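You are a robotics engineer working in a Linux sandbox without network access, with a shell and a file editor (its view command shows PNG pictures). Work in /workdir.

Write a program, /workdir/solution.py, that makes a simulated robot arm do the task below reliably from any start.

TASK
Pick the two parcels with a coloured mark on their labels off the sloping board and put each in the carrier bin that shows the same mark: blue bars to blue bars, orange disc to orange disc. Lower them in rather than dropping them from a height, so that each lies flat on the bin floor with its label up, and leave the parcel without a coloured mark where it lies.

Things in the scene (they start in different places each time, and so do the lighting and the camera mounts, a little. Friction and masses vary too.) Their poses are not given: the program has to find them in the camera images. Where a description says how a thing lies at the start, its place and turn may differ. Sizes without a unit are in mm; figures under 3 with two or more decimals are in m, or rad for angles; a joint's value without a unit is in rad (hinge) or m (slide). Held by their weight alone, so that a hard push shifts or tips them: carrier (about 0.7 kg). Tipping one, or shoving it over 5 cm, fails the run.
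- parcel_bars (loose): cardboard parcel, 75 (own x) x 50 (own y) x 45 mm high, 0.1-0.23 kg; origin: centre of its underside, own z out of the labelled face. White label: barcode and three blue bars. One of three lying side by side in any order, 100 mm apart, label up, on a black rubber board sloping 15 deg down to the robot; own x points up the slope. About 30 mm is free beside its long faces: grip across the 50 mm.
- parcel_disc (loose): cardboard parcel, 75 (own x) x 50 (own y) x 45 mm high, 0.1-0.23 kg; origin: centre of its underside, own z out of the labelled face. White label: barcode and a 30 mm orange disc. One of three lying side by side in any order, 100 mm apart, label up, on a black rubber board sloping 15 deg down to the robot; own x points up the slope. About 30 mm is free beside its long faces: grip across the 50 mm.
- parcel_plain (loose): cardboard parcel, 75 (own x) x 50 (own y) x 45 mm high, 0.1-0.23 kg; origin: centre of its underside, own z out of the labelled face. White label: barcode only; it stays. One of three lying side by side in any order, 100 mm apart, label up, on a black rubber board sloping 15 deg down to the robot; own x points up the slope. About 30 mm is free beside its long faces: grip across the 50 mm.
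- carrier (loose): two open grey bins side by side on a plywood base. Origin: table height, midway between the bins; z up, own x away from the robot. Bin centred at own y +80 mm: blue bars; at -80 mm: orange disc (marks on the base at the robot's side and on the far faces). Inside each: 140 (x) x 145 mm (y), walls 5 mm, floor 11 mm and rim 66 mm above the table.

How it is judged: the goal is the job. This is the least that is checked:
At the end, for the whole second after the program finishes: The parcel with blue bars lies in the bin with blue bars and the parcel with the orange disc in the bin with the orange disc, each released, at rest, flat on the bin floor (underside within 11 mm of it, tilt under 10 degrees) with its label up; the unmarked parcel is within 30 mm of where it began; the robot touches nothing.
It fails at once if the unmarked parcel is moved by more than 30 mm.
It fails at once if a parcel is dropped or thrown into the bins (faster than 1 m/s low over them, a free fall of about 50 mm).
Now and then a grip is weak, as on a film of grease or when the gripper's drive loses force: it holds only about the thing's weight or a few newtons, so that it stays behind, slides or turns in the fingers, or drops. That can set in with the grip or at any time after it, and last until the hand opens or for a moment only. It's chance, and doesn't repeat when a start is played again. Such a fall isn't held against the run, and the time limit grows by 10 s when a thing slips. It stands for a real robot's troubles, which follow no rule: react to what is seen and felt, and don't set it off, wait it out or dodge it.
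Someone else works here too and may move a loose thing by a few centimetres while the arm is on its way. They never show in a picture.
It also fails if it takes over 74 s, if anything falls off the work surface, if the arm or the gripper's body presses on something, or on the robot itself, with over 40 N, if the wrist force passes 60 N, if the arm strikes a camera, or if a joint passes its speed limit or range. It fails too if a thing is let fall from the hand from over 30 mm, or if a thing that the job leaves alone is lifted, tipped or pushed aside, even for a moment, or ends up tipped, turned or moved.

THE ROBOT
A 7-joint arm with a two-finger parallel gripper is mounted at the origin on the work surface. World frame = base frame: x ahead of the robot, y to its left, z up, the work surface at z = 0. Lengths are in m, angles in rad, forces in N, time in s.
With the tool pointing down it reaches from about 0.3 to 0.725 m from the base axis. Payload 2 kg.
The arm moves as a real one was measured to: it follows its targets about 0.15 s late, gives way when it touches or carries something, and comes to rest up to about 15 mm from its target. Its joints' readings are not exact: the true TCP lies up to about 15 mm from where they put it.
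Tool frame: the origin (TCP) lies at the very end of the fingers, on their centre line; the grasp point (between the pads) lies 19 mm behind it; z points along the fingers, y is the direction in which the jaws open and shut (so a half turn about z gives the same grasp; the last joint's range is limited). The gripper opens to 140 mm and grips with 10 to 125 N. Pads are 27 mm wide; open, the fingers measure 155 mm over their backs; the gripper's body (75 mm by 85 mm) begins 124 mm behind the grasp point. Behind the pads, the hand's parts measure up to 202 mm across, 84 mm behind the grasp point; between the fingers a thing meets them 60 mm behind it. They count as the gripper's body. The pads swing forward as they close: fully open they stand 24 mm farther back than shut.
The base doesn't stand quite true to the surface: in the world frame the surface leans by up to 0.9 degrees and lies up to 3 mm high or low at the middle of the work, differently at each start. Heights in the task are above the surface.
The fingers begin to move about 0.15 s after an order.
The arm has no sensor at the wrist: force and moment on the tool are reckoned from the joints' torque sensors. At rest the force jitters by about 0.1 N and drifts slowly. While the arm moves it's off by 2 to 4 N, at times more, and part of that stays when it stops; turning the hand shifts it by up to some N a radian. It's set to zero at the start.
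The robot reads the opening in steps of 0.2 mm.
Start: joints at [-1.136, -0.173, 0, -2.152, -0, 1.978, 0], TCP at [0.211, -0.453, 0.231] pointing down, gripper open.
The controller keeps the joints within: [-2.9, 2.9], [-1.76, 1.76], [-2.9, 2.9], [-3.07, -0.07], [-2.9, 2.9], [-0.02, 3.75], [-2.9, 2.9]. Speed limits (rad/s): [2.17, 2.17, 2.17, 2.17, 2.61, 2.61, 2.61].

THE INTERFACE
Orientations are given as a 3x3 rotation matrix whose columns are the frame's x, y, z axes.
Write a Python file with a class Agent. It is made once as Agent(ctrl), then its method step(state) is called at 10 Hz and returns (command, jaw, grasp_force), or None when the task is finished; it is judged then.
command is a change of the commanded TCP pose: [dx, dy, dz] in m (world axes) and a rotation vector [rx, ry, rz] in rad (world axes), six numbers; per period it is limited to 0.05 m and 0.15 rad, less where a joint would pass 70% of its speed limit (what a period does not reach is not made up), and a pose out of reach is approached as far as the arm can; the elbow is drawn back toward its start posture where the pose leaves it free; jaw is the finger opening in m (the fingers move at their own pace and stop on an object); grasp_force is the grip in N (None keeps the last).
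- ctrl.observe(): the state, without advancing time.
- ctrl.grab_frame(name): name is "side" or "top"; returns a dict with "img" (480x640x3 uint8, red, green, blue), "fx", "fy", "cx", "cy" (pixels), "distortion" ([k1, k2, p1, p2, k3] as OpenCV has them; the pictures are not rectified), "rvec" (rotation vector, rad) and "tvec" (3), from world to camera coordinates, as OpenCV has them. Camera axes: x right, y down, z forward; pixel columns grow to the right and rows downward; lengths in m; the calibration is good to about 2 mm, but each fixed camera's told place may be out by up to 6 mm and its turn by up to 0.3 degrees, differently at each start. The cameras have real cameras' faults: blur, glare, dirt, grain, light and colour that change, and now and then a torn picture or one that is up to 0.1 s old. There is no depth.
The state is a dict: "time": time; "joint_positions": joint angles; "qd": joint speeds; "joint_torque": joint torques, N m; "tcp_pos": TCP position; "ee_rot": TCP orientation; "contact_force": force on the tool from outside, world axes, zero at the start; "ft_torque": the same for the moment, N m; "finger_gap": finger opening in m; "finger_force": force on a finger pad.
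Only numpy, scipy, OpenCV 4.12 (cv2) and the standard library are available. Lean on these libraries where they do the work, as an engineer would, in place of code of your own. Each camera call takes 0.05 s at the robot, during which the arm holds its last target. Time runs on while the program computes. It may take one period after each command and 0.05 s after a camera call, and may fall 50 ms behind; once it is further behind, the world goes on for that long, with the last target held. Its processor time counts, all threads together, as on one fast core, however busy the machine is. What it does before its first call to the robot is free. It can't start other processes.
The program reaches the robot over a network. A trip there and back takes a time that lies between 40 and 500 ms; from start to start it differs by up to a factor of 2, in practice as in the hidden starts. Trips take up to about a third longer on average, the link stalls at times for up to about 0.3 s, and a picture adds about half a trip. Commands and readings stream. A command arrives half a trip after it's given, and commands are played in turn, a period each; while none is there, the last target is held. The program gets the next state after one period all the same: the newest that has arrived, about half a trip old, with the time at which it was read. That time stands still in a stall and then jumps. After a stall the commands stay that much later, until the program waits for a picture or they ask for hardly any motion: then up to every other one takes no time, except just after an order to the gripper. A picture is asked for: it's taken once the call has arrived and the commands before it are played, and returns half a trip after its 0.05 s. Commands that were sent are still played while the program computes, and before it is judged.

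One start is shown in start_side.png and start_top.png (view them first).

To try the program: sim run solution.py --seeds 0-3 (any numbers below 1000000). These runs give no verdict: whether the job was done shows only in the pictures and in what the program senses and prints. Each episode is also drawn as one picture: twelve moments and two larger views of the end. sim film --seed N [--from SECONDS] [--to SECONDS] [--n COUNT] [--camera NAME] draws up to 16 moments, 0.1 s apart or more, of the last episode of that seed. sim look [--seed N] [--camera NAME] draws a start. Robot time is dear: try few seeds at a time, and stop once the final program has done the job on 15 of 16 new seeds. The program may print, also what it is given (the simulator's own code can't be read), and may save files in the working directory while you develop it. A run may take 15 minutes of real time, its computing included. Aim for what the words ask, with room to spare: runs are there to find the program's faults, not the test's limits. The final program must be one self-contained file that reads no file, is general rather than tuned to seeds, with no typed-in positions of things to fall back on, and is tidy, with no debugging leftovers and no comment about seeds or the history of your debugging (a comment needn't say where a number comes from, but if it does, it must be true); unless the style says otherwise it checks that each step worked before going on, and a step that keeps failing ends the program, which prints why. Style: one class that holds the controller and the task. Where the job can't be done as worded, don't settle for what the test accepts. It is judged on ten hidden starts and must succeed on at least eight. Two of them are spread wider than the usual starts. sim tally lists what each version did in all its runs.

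View /workdir/start_side.png

View /workdir/start_top.png

```bash
cd /workdir; ls -la; sim --help; sim run --help; sim look --help; sim film --help; nproc; python3 -c "import cv2,scipy,numpy;print(cv2.__version__,scipy.__version__,numpy.__version__)"
```

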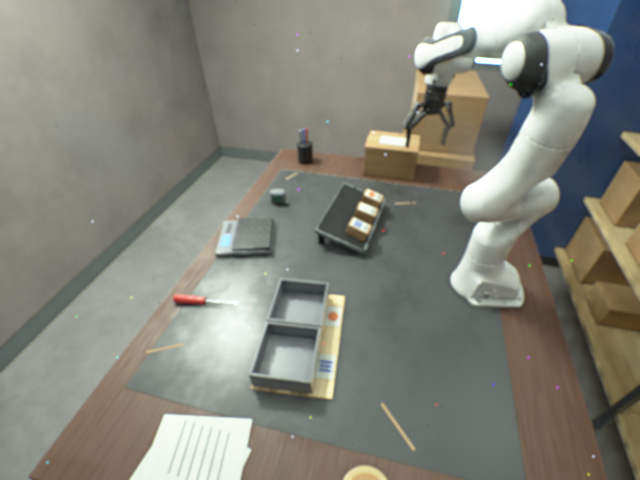

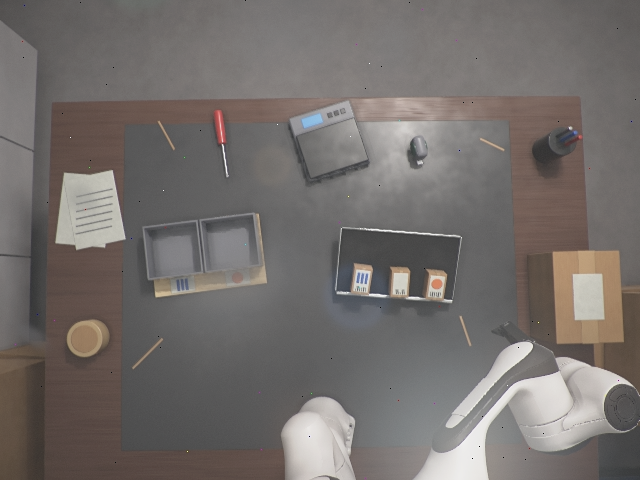

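```text
total 692
drwxr-xr-x  3 agent agent   4096 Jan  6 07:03 .
drwxr-xr-x 23 root  root    4096 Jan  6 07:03 ..
drwxr-xr-x  2 agent agent   4096 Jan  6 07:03 pics
-rw-r--r--  1 agent agent 340484 Jan  1  1970 start_side.png
-rw-r--r--  1 agent agent 351313 Jan  1  1970 start_top.png
usage: sim [-h] {run,look,film,tally} ...

positional arguments:
  {run,look,film,tally}

options:
  -h, --help            show this help message and exit
usage: sim run [-h] [--seeds SEEDS] [--film] program

positional arguments:
  program

options:
  -h, --help     show this help message and exit
  --seeds SEEDS
  --film
usage: sim look [-h] [--seed SEED] [--camera CAMERA]

options:
  -h, --help       show this help message and exit
  --seed SEED
  --camera CAMERA
usage: sim film [-h] [--seed SEED] [--from START] [--to STOP] [--n N]
                [--camera CAMERA]

options:
  -h, --help       show this help message and exit
  --seed SEED
  --from START
  --to STOP
  --n N
  --camera CAMERA
4
4.12.0 1.16.1 2.3.5
```

```bash
cd /workdir; mkdir -p data; cat > grab.py <<'E'
import numpy as np, pickle, time, os
class Agent:
    def __init__(s, ctrl):
        s.c=ctrl
    def step(s, st):
        fr={n:[s.c.grab_frame(n) for _ in range(3)] for n in ('top','side')}
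        k=len(os.listdir('/workdir/data'))
        pickle.dump((fr,st),open('/workdir/data/g%d.pkl'%time.time_ns(),'wb'))
        print(st, s.c.observe()['time'])
        for n in fr: print({k:v for k,v in fr[n][0].items() if k!='img'})
        return None
E
sim run grab.py --seeds 0-1; ls data pics; sim tally
```

```bash
cd /workdir; sim look --seed 2; ls pics
```

```text
seed 0: ran (2.6 s)
  peaks (forces smoothed over 0.04 s; joint_speed as a share of its limit): {'wrist_N': 0.05, 'joint_speed': 0.0}
  printed:
    {'time': 0.0, 'joint_positions': array([-1.13600128e+00, -1.70532073e-01,  2.42647736e-06, -2.15109889e+00,
           -1.95351041e-07,  1.97838393e+00,  2.46622038e-06]), 'qd': array([-1.57974391e-03, -6.07167651e-04, -1.40884434e-03, -7.64886745e-05,
            5.95239850e-04,  2.60615121e-03,  9.12005720e-05]), 'joint_torque': array([ -0.09218253, -26.07168348,  -0.28438269,  24.21567863,
             0.66045616,   2.6214432 ,  -0.07909352]), 'tcp_pos': array([ 0.21060791, -0.45346621,  0.23004471]), 'ee_rot': array([[ 4.21223525e-01, -9.06956391e-01, -9.20023531e-04],
           [-9.06954231e-01, -4.21224530e-01,  1.97952591e-03],
           [-2.18288016e-03,  5.96351369e-07, -9.99997618e-01]]), 'contact_force': array([0., 0., 0.]), 'ft_torque': array([-0.00179297, -0.00115976, -0.00269691]), 'finger_force': 0.0, 'finger_gap': 0.14007} 1.2417
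    {'fx': 463.1133333333333, 'fy': 462.9133333333333, 'cx': 319.70666666666665, 'cy': 245.05999999999997, 'distortion': array([-7.390e-03, -5.318e-02, -5.800e-04,  2.000e-05,  3.621e-02]), 'rvec': array([ 2.16821407, -2.18480789,  0.08234207]), 'tvec': array([-1.08998584e-03,  4.99802815e-01,  1.29802947e+00])}
    {'fx': 335.14285714285717, 'fy': 335.14285714285717, 'cx': 330.92857142857144, 'cy': 247.21428571428572, 'distortion': array([-0.0305,  0.    ,  0.    ,  0.    ,  0.    ]), 'rvec': array([ 0.3469008 , -2.77455304,  1.23300195]), 'tvec': array([0.48101629, 0.12882814, 1.09440478])}
seed 1: ran (2.56 s)
  peaks (forces smoothed over 0.04 s; joint_speed as a share of its limit): {'wrist_N': 0.06, 'joint_speed': 0.0}
  printed:
    {'time': 0.0, 'joint_positions': array([-1.13599980e+00, -1.70533361e-01, -6.60780668e-06, -2.15109992e+00,
            2.87189344e-07,  1.97838637e+00, -5.29318031e-07]), 'qd': array([-1.20076607e-03, -5.88798347e-05,  1.48478714e-03,  1.69684546e-03,
            8.27440940e-04,  2.15900594e-03,  6.26168393e-04]), 'joint_torque': array([  0.30000567, -26.15506961,   0.17325221,  24.20502859,
             0.68079197,   2.61503764,  -0.0805287 ]), 'tcp_pos': array([ 0.21060504, -0.45346814,  0.23004508]), 'ee_rot': array([[ 4.21219340e-01, -9.06958338e-01, -9.17083417e-04],
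           [-9.06956181e-01, -4.21220338e-01,  1.97792542e-03],
           [-2.18019014e-03, -1.38596528e-06, -9.99997623e-01]]), 'contact_force': array([0., 0., 0.]), 'ft_torque': array([ 0.00266133, -0.00608901,  0.00180149]), 'finger_force': 0.0, 'finger_gap': 0.14007} 1.2083
    {'fx': 463.1133333333333, 'fy': 462.9133333333333, 'cx': 319.70666666666665, 'cy': 245.05999999999997, 'distortion': array([-7.390e-03, -5.318e-02, -5.800e-04,  2.000e-05,  3.621e-02]), 'rvec': array([ 2.15869851, -2.20281679,  0.08428899]), 'tvec': array([0.02048095, 0.49533121, 1.31944007])}
    {'fx': 335.14285714285717, 'fy': 335.14285714285717, 'cx': 330.92857142857144, 'cy': 247.21428571428572, 'distortion': array([-0.0305,  0.    ,  0.    ,  0.    ,  0.    ]), 'rvec': array([ 0.29084014, -2.77942641,  1.23036581]), 'tvec': array([0.48544331, 0.10280767, 1.11902542])}
2 run
data:
g1799219069667961335.pkl
g1799219070310495483.pkl

pics:
version 1, grab.py: 2 runs, on seeds 0-1; peak wrist force 0 N, highest fall 0 mm, largest shift of a thing to be left alone 0 mm
The program as it stands hasn't run.
```

```text
picture: /workdir/pics/look_1.png
look_1.png
```

```bash
cd /workdir; sim run grab.py --seeds 2-11 | grep -E "seed|1\.[0-9]+$" | cut -c1-60; cat > v.py <<'E'
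import pickle,glob,cv2,numpy as np
fs=sorted(glob.glob('data/g*.pkl'))
D=[pickle.load(open(f,'rb'))[0] for f in fs]
for n in ('top','side'):
    ims=[d[n][0]['img'] for d in D]
    cv2.imwrite(f'pics/all_{n}.png',np.vstack([np.hstack(ims[i:i+3]) for i in range(0,12,3)])[...,::-1])
E
python3 v.py
```

View /workdir/pics/all_top.png

View /workdir/pics/all_side.png

```text
seed 2: ran (2.3 s)
seed 3: ran (2.22 s)
seed 4: ran (2.22 s)
seed 5: ran (2.48 s)
           [-2.18840513e-03, -6.49743816e-07, -9.99997605e-0
seed 6: ran (2.33 s)
seed 7: ran (2.44 s)
           [-2.18602330e-03, -5.40342036e-07, -9.99997611e-0
seed 8: ran (2.17 s)
seed 9: ran (2.45 s)
           [-2.16835476e-03,  9.37500125e-07, -9.99997649e-0
seed 10: ran (2.68 s)
           [-2.18618443e-03, -7.45945704e-07, -9.99997610e-0
seed 11: ran (2.15 s)
```

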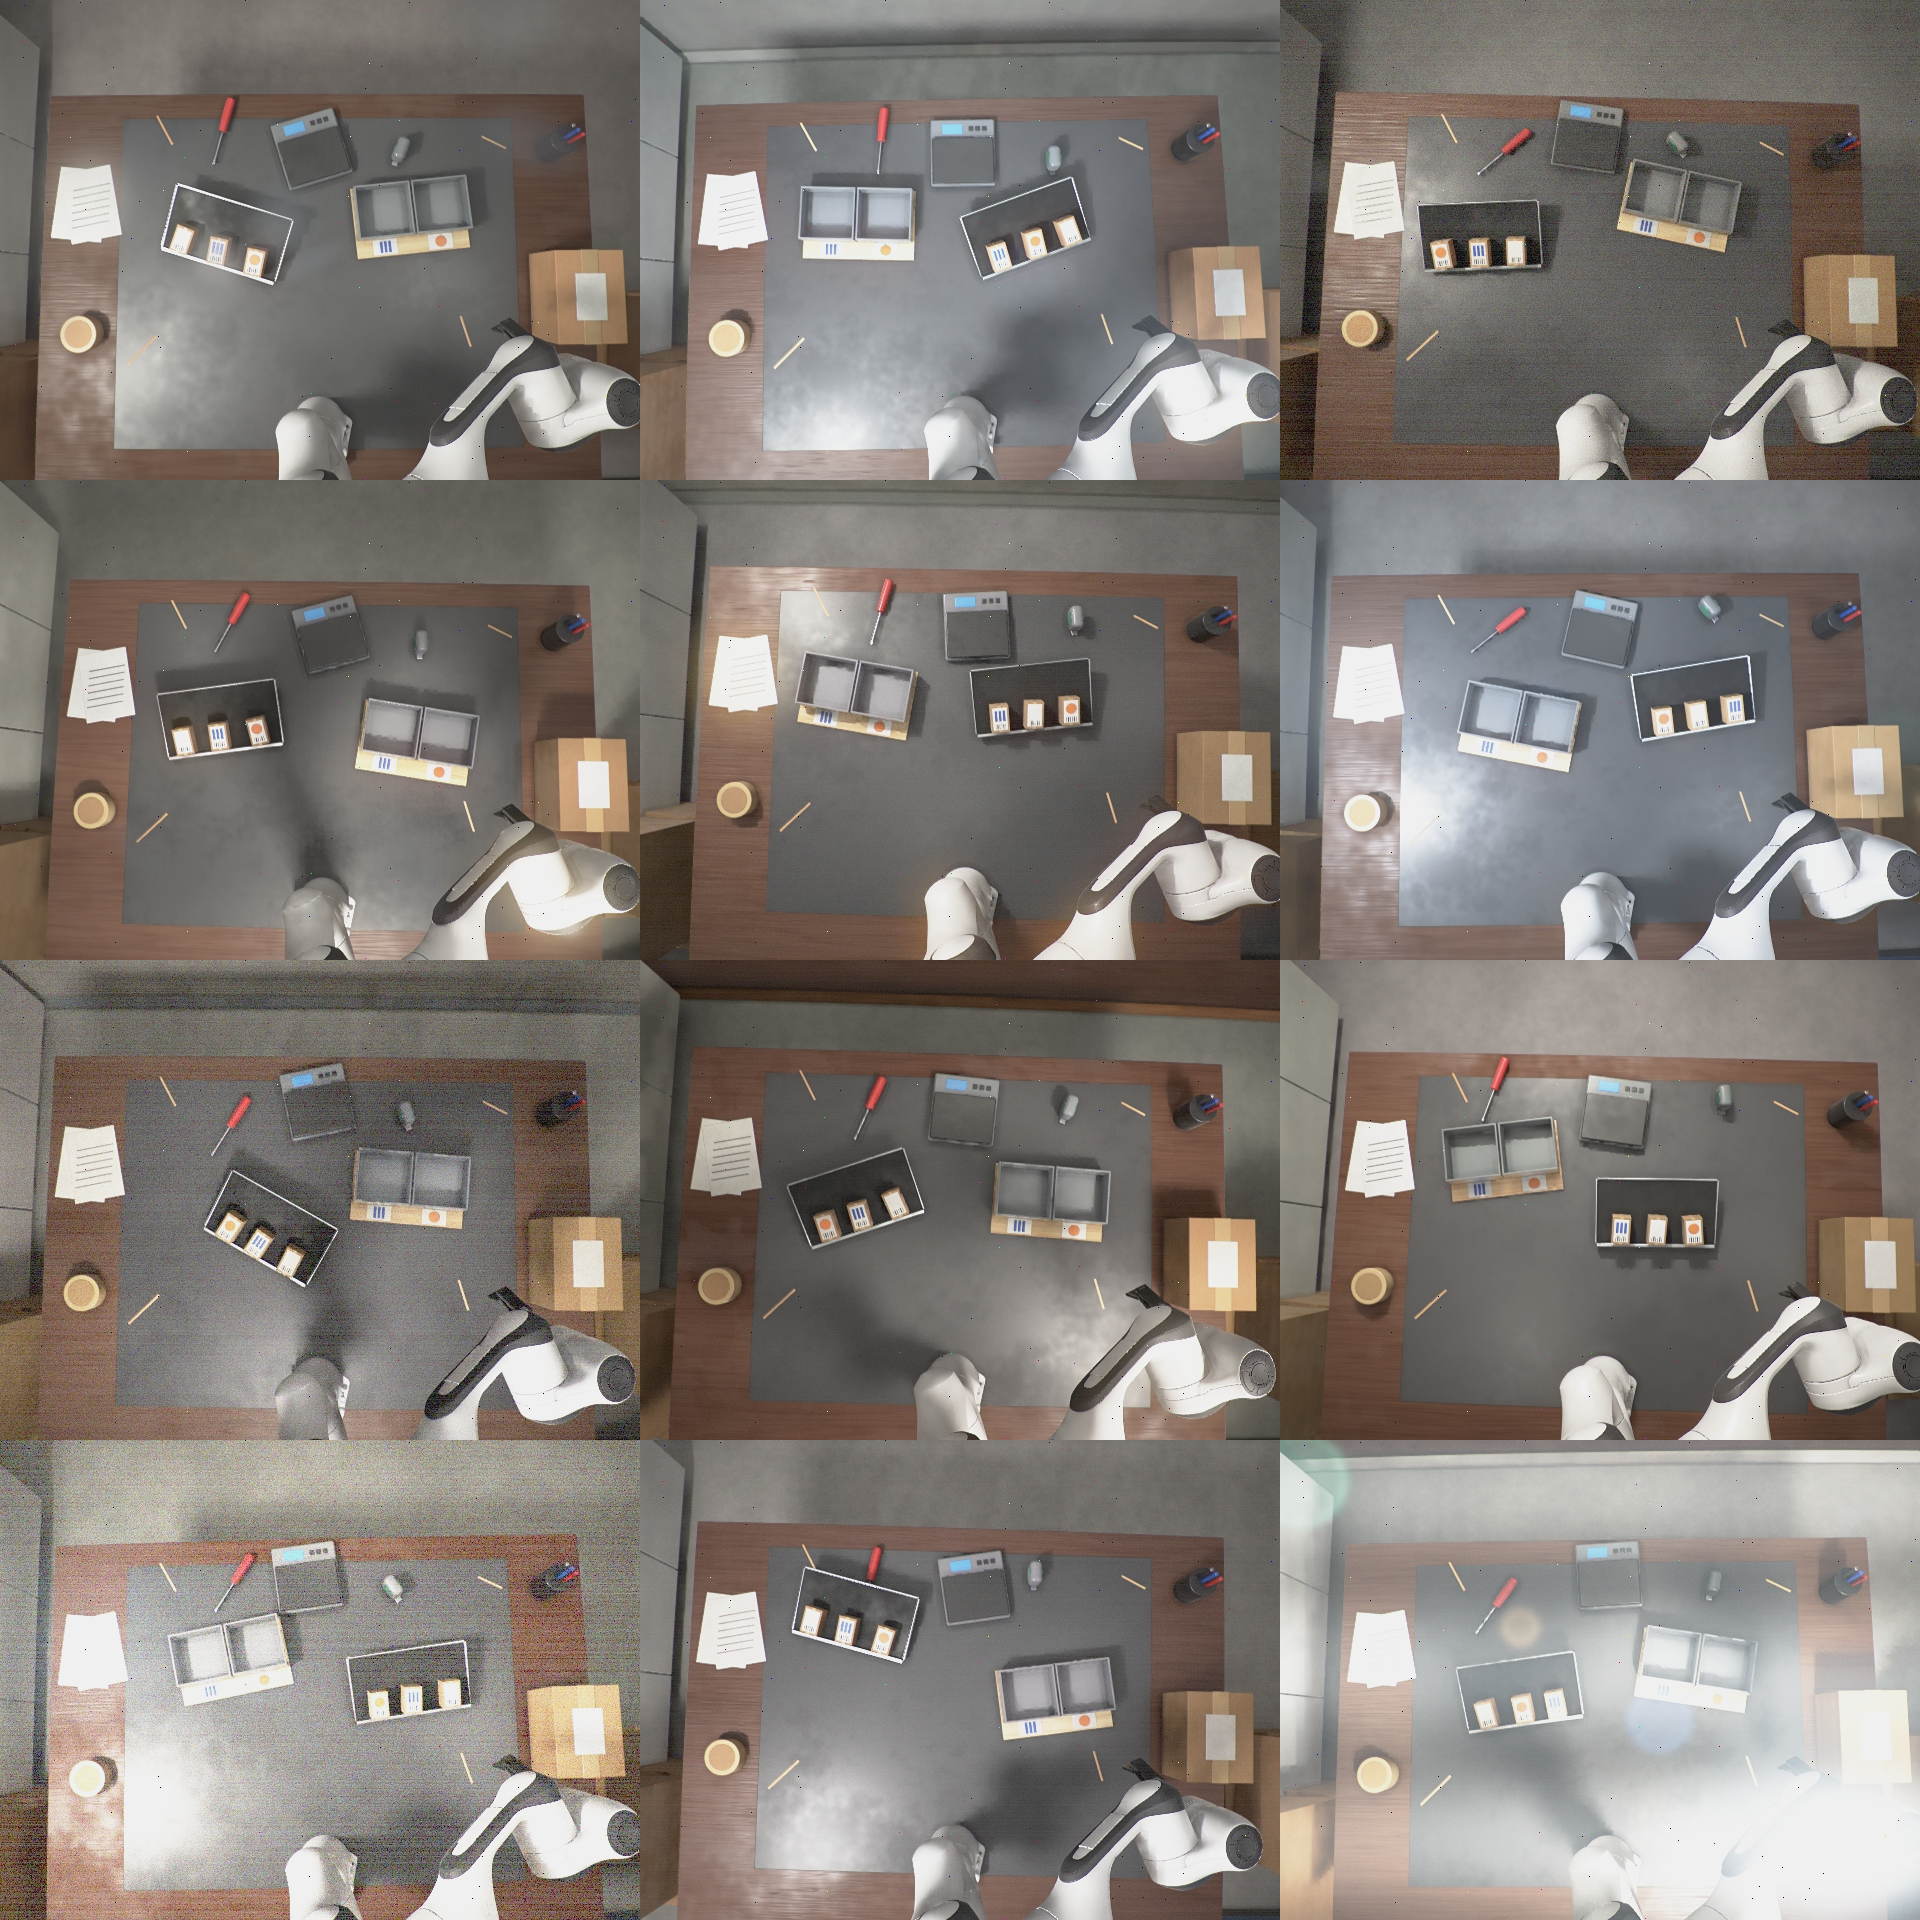

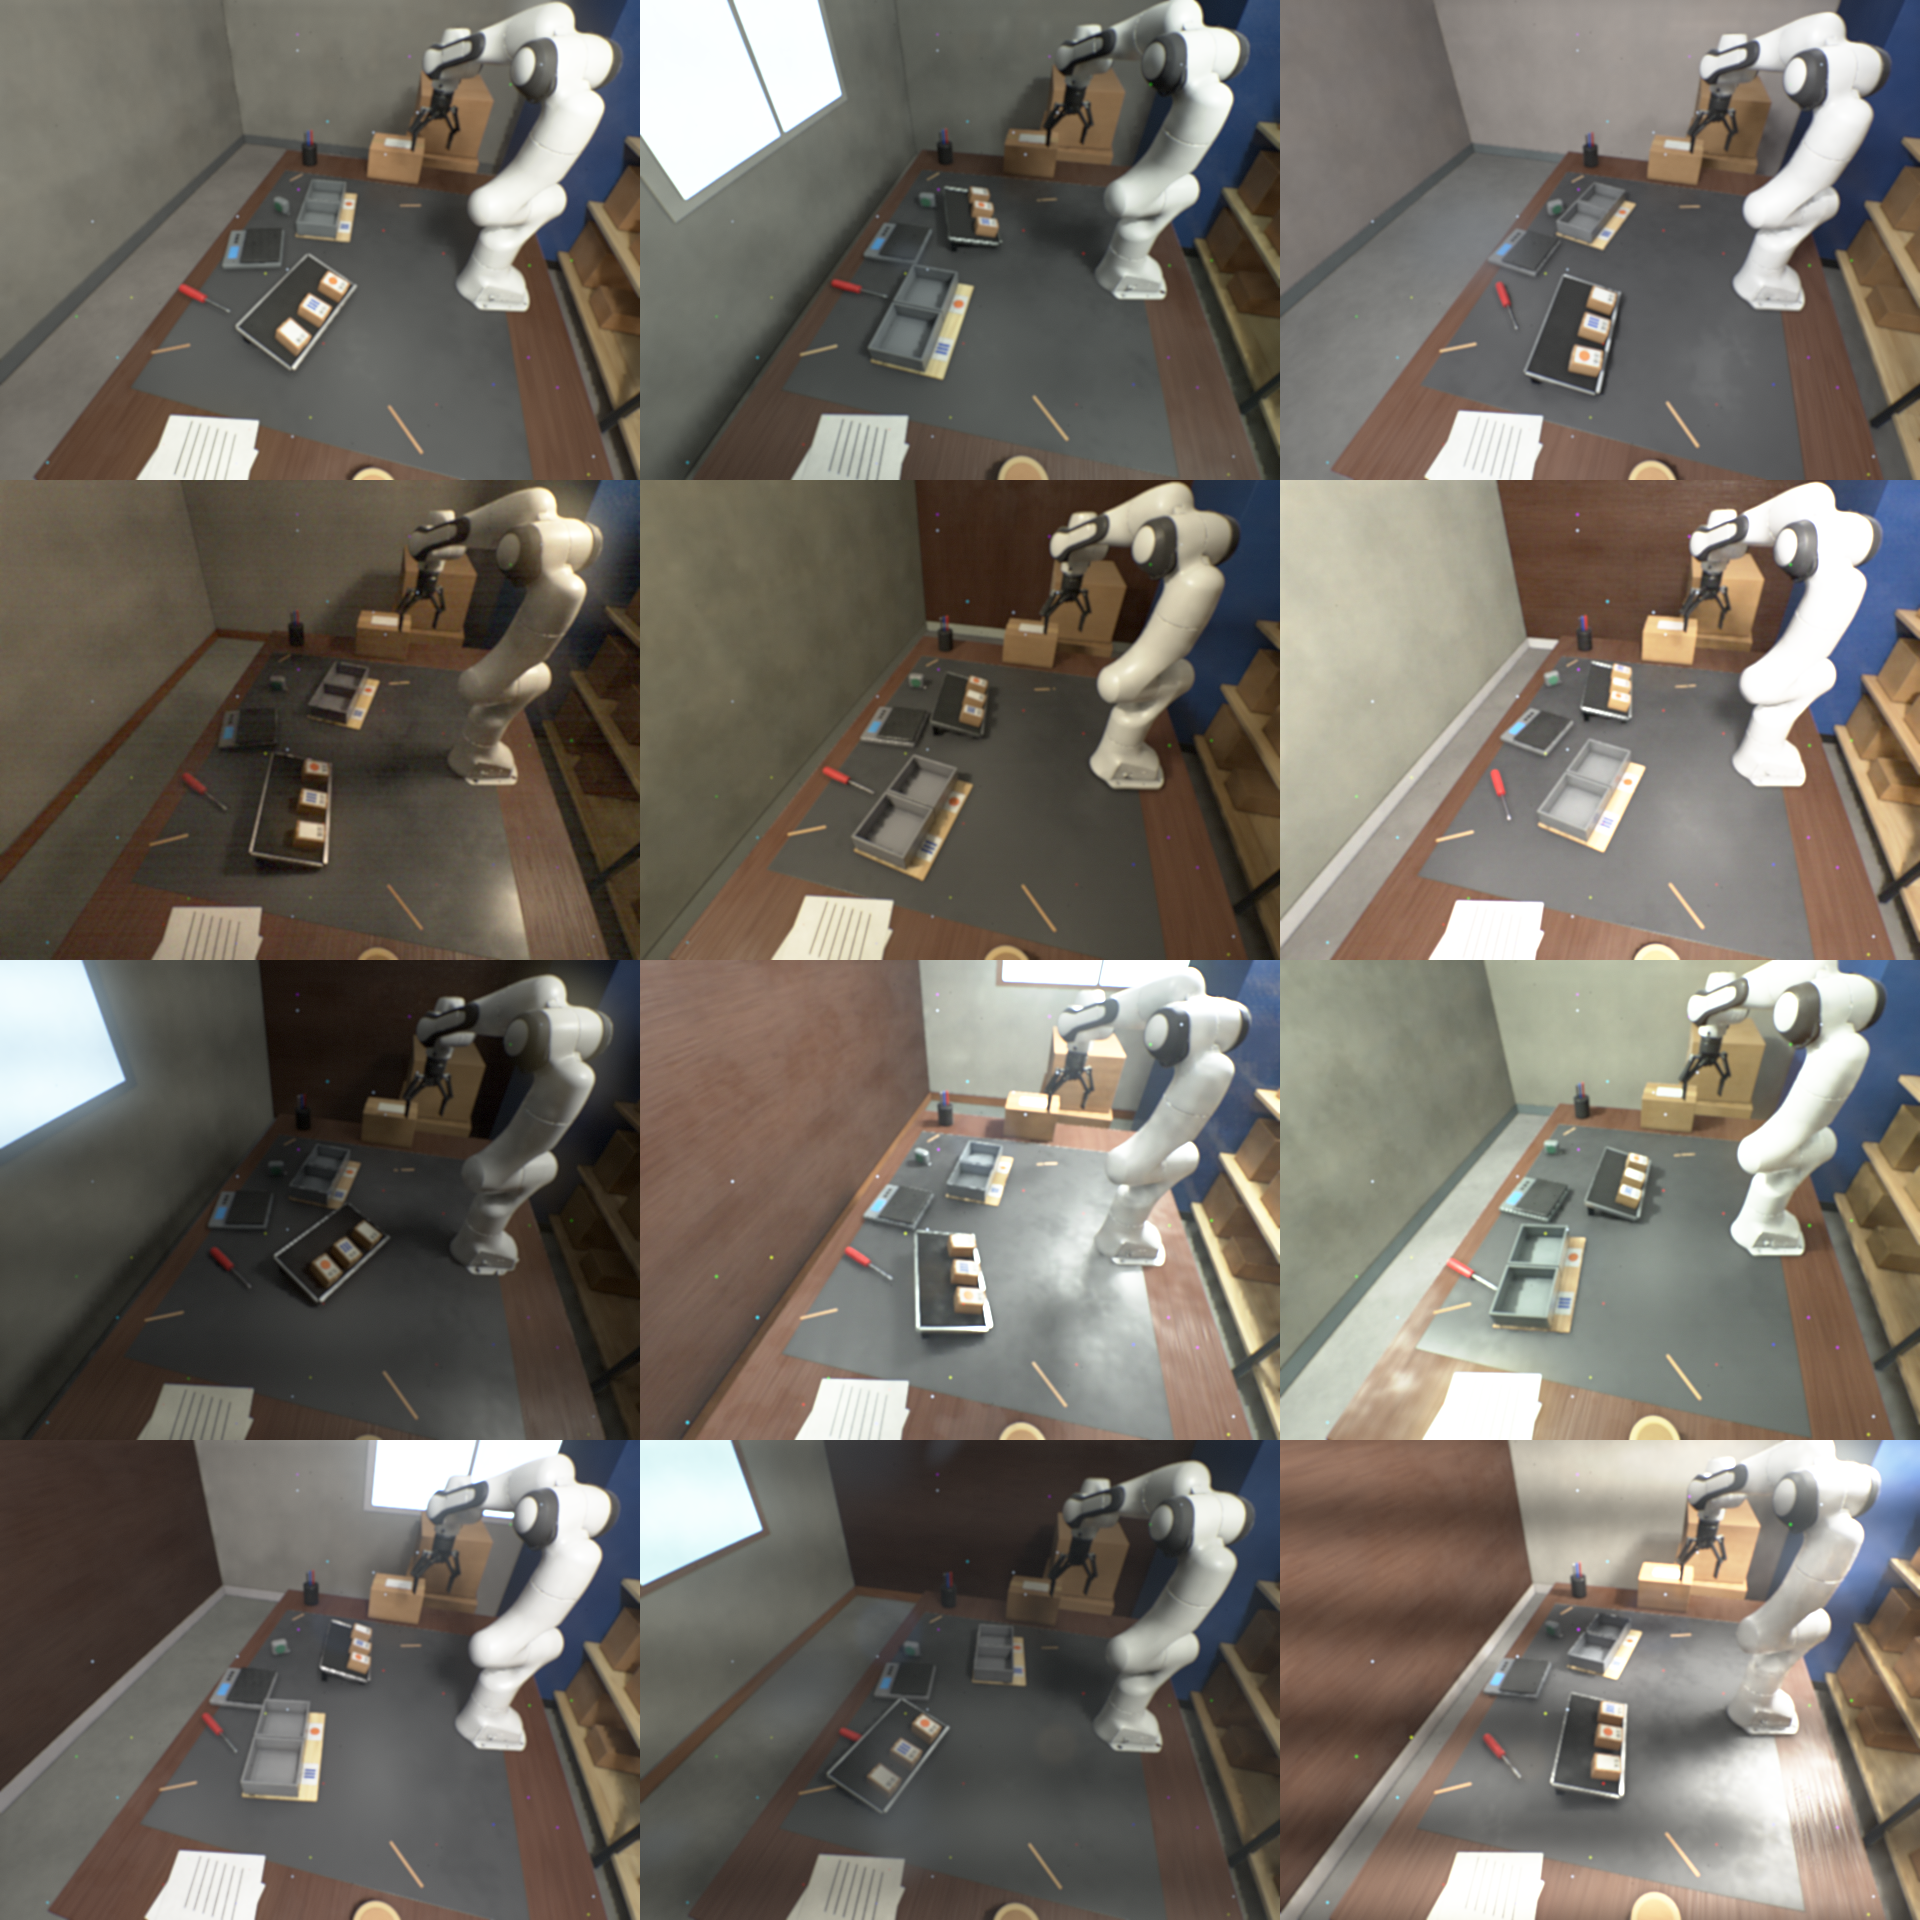

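```bash
cd /workdir; cat > v2.py <<'E'
import pickle,glob,cv2,numpy as np
fs=sorted(glob.glob('data/g*.pkl'))
D=[pickle.load(open(f,'rb'))[0] for f in fs]
def crop(i,n,c,w=80,h=60,s=6):
    im=np.mean([f['img'] for f in D[i][n]],0).astype(np.uint8)
    return cv2.resize(im[c[1]-h:c[1]+h,c[0]-w:c[0]+w],None,fx=s,fy=s,interpolation=cv2.INTER_CUBIC)
a=[crop(8,'top',(378,255)),crop(2,'side',(295,335)),crop(7,'top',(410,240)),crop(8,'side',(255,320),),crop(11,'top',(240,250)),crop(11,'top',(415,230))]
cv2.imwrite('pics/z.png',np.vstack([np.hstack(a[i:i+2]) for i in (0,2,4)])[...,::-1])
for d in D:
  for n in d:
    f=d[n][0];R=cv2.Rodrigues(f['rvec'])[0];print(n,(-R.T@f['tvec']).round(3),end=' ')
  print()
E
python3 v2.py
```

View /workdir/pics/z.png

```text
top [ 0.392 -0.013  1.335] side [0.304 0.822 0.824] 
top [0.391 0.01  1.354] side [0.314 0.844 0.83 ] 
top [0.382 0.012 1.358] side [0.297 0.838 0.858] 
top [ 3.87e-01 -1.00e-03  1.36e+00] side [0.326 0.818 0.845] 
top [0.378 0.003 1.355] side [0.271 0.849 0.813] 
top [0.384 0.003 1.343] side [0.286 0.829 0.844] 
top [ 0.425 -0.009  1.35 ] side [0.313 0.827 0.834] 
top [0.413 0.019 1.349] side [0.323 0.831 0.852] 
top [ 0.361 -0.017  1.337] side [0.279 0.814 0.844] 
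top [0.398 0.015 1.358] side [0.325 0.849 0.833] 
top [ 0.425 -0.009  1.365] side [0.329 0.842 0.861] 
top [0.373 0.007 1.36 ] side [0.305 0.831 0.849]
```

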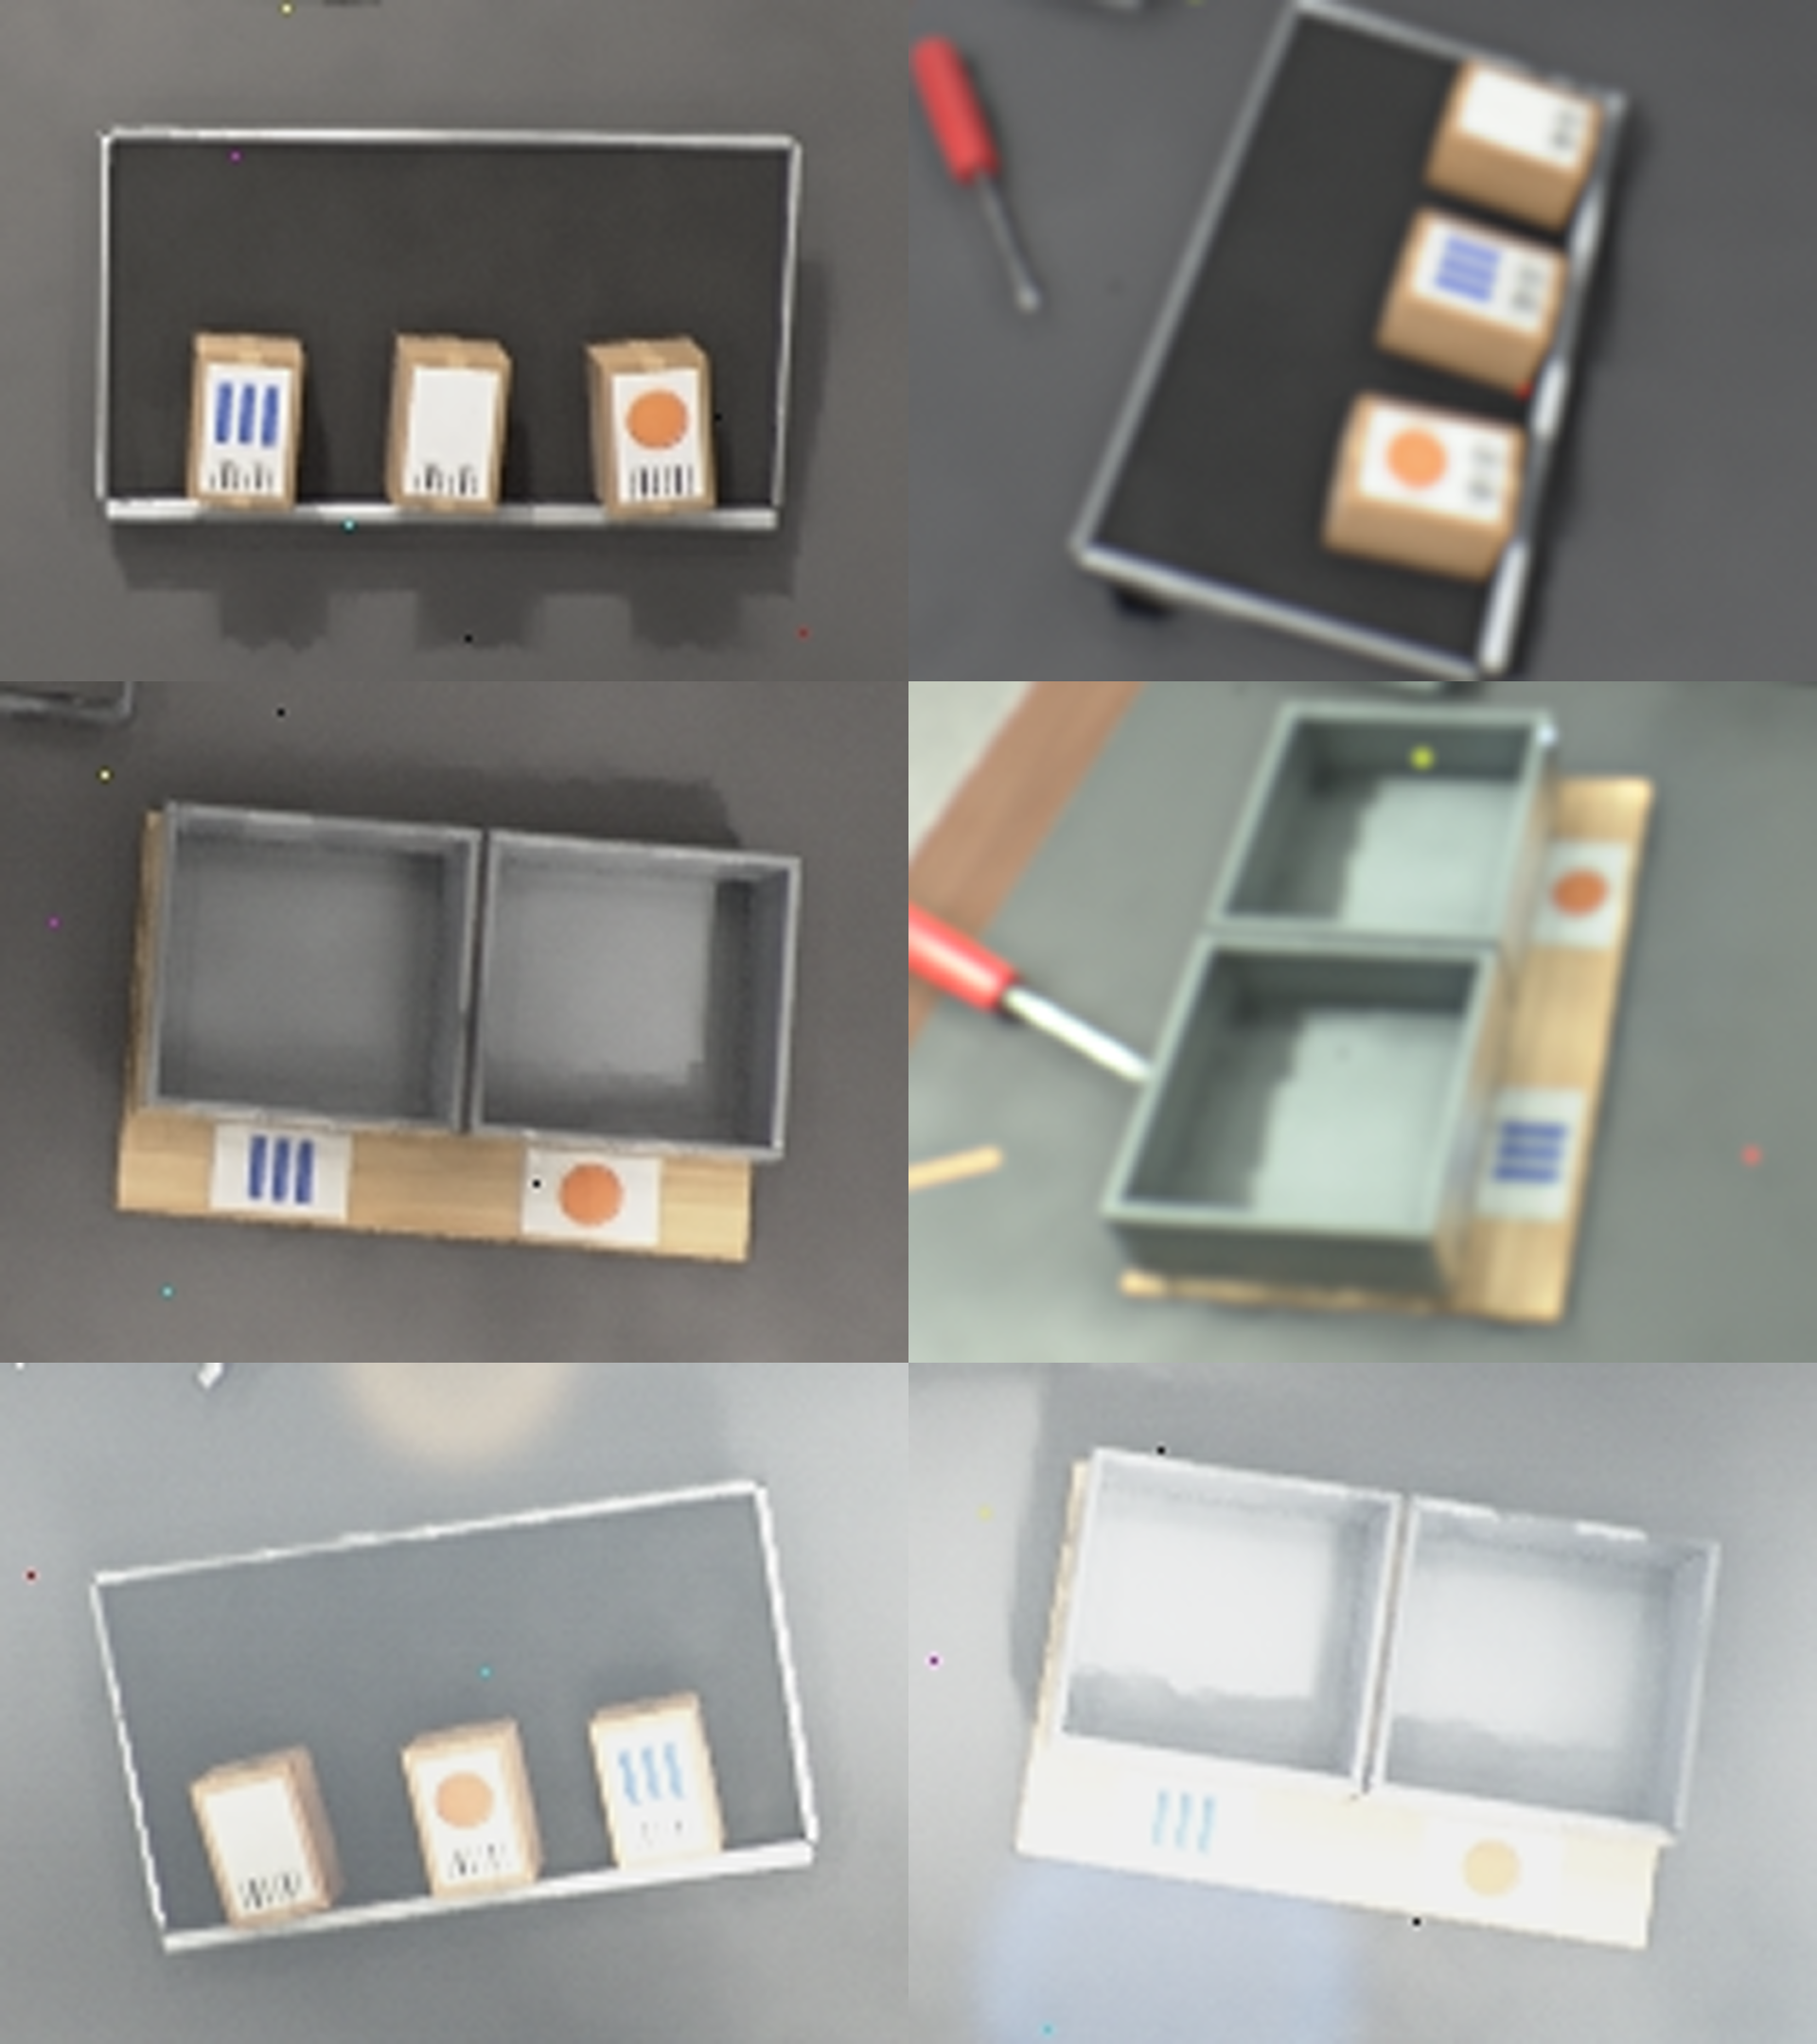

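```bash
cd /workdir; cat > lib.py <<'E'
import pickle,glob,cv2,numpy as np
fs=sorted(glob.glob('/workdir/data/g*.pkl'))
D=[pickle.load(open(f,'rb'))[0] for f in fs]
def KK(f): return np.array([[f['fx'],0,f['cx']],[0,f['fy'],f['cy']],[0,0,1]])
def proj(f,P): return cv2.projectPoints(np.asarray(P,float).reshape(-1,3),f['rvec'],f['tvec'],KK(f),f['distortion'])[0][:,0]
def ray(f,uv):
    R=cv2.Rodrigues(f['rvec'])[0]; n=cv2.undistortPoints(np.array([[uv]],float),KK(f),f['distortion'])[0,0]
    d=R.T@[*n,1]; return -R.T@f['tvec'],d/np.linalg.norm(d)
def onz(f,uv,z):
    o,d=ray(f,uv); return o+d*(z-o[2])/d[2]
def tri(rs):
    A=sum(np.eye(3)-np.outer(d,d) for o,d in rs); b=sum((np.eye(3)-np.outer(d,d))@o for o,d in rs); return np.linalg.solve(A,b)
E
cat > m.py <<'E'
from lib import *
# marks triangulated
for i,d in enumerate(D):
    pass
def px(c,xy): return (c[0]-80+(xy[0]*1920/1817+.5)/6-.5, c[1]-60+(xy[1]*1920/1817+.5)/6-.5)
f=D[7]['top'][0]; c=(410,240)
P={k:onz(f,px(c,(x,y-681.3)),z) for k,(x,y,z) in dict(r1=(168,803,.066),r2=(799,858,.066),r3=(782,1159,.066),r4=(145,1104,.066),b1=(118,1208,.006),b2=(746,1261,.006),b3=(149,813,.006),disc=(591,1194,.006),bars=(281,1170,.006),l1=(211,1213,.006),l2=(348,1224,.006),l3=(214,1126,.006),bar1=(251,1136,.006),bar2=(310,1204,.006),d1=(559,1192,.006)).items()}
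o=(P['r1']+P['r2']+P['r3']+P['r4'])/4; y=P['r1']-P['r2']+P['r4']-P['r3']; y/=np.linalg.norm(y); x=np.cross(y,[0,0,1])
for k in P: print(k,((P[k]-o)@x*1e3).round(),((P[k]-o)@y*1e3).round())
a=[]
for i,ct,cs in((2,(200,235),(295,335)),(0,(228,235),(297,310))):
  for n,c in(('top',ct),('side',cs)):
    im=np.mean([f['img'] for f in D[i][n]],0).astype(np.uint8)
    a.append(cv2.resize(im[c[1]-70:c[1]+70,c[0]-80:c[0]+80],None,fx=5,fy=5,interpolation=cv2.INTER_CUBIC))
cv2.imwrite('pics/z.png',np.vstack([np.hstack(a[:2]),np.hstack(a[2:])])[...,::-1])
E
python3 m.py
```

View /workdir/pics/z.png

```text
r1 75.0 158.0
r2 75.0 -157.0
r3 -75.0 -158.0
r4 -75.0 157.0
b1 -126.0 161.0
b2 -126.0 -164.0
b3 78.0 161.0
disc -98.0 -81.0
bars -99.0 79.0
l1 -124.0 113.0
l2 -124.0 43.0
l3 -80.0 115.0
bar1 -83.0 96.0
bar2 -115.0 63.0
d1 -98.0 -64.0
```

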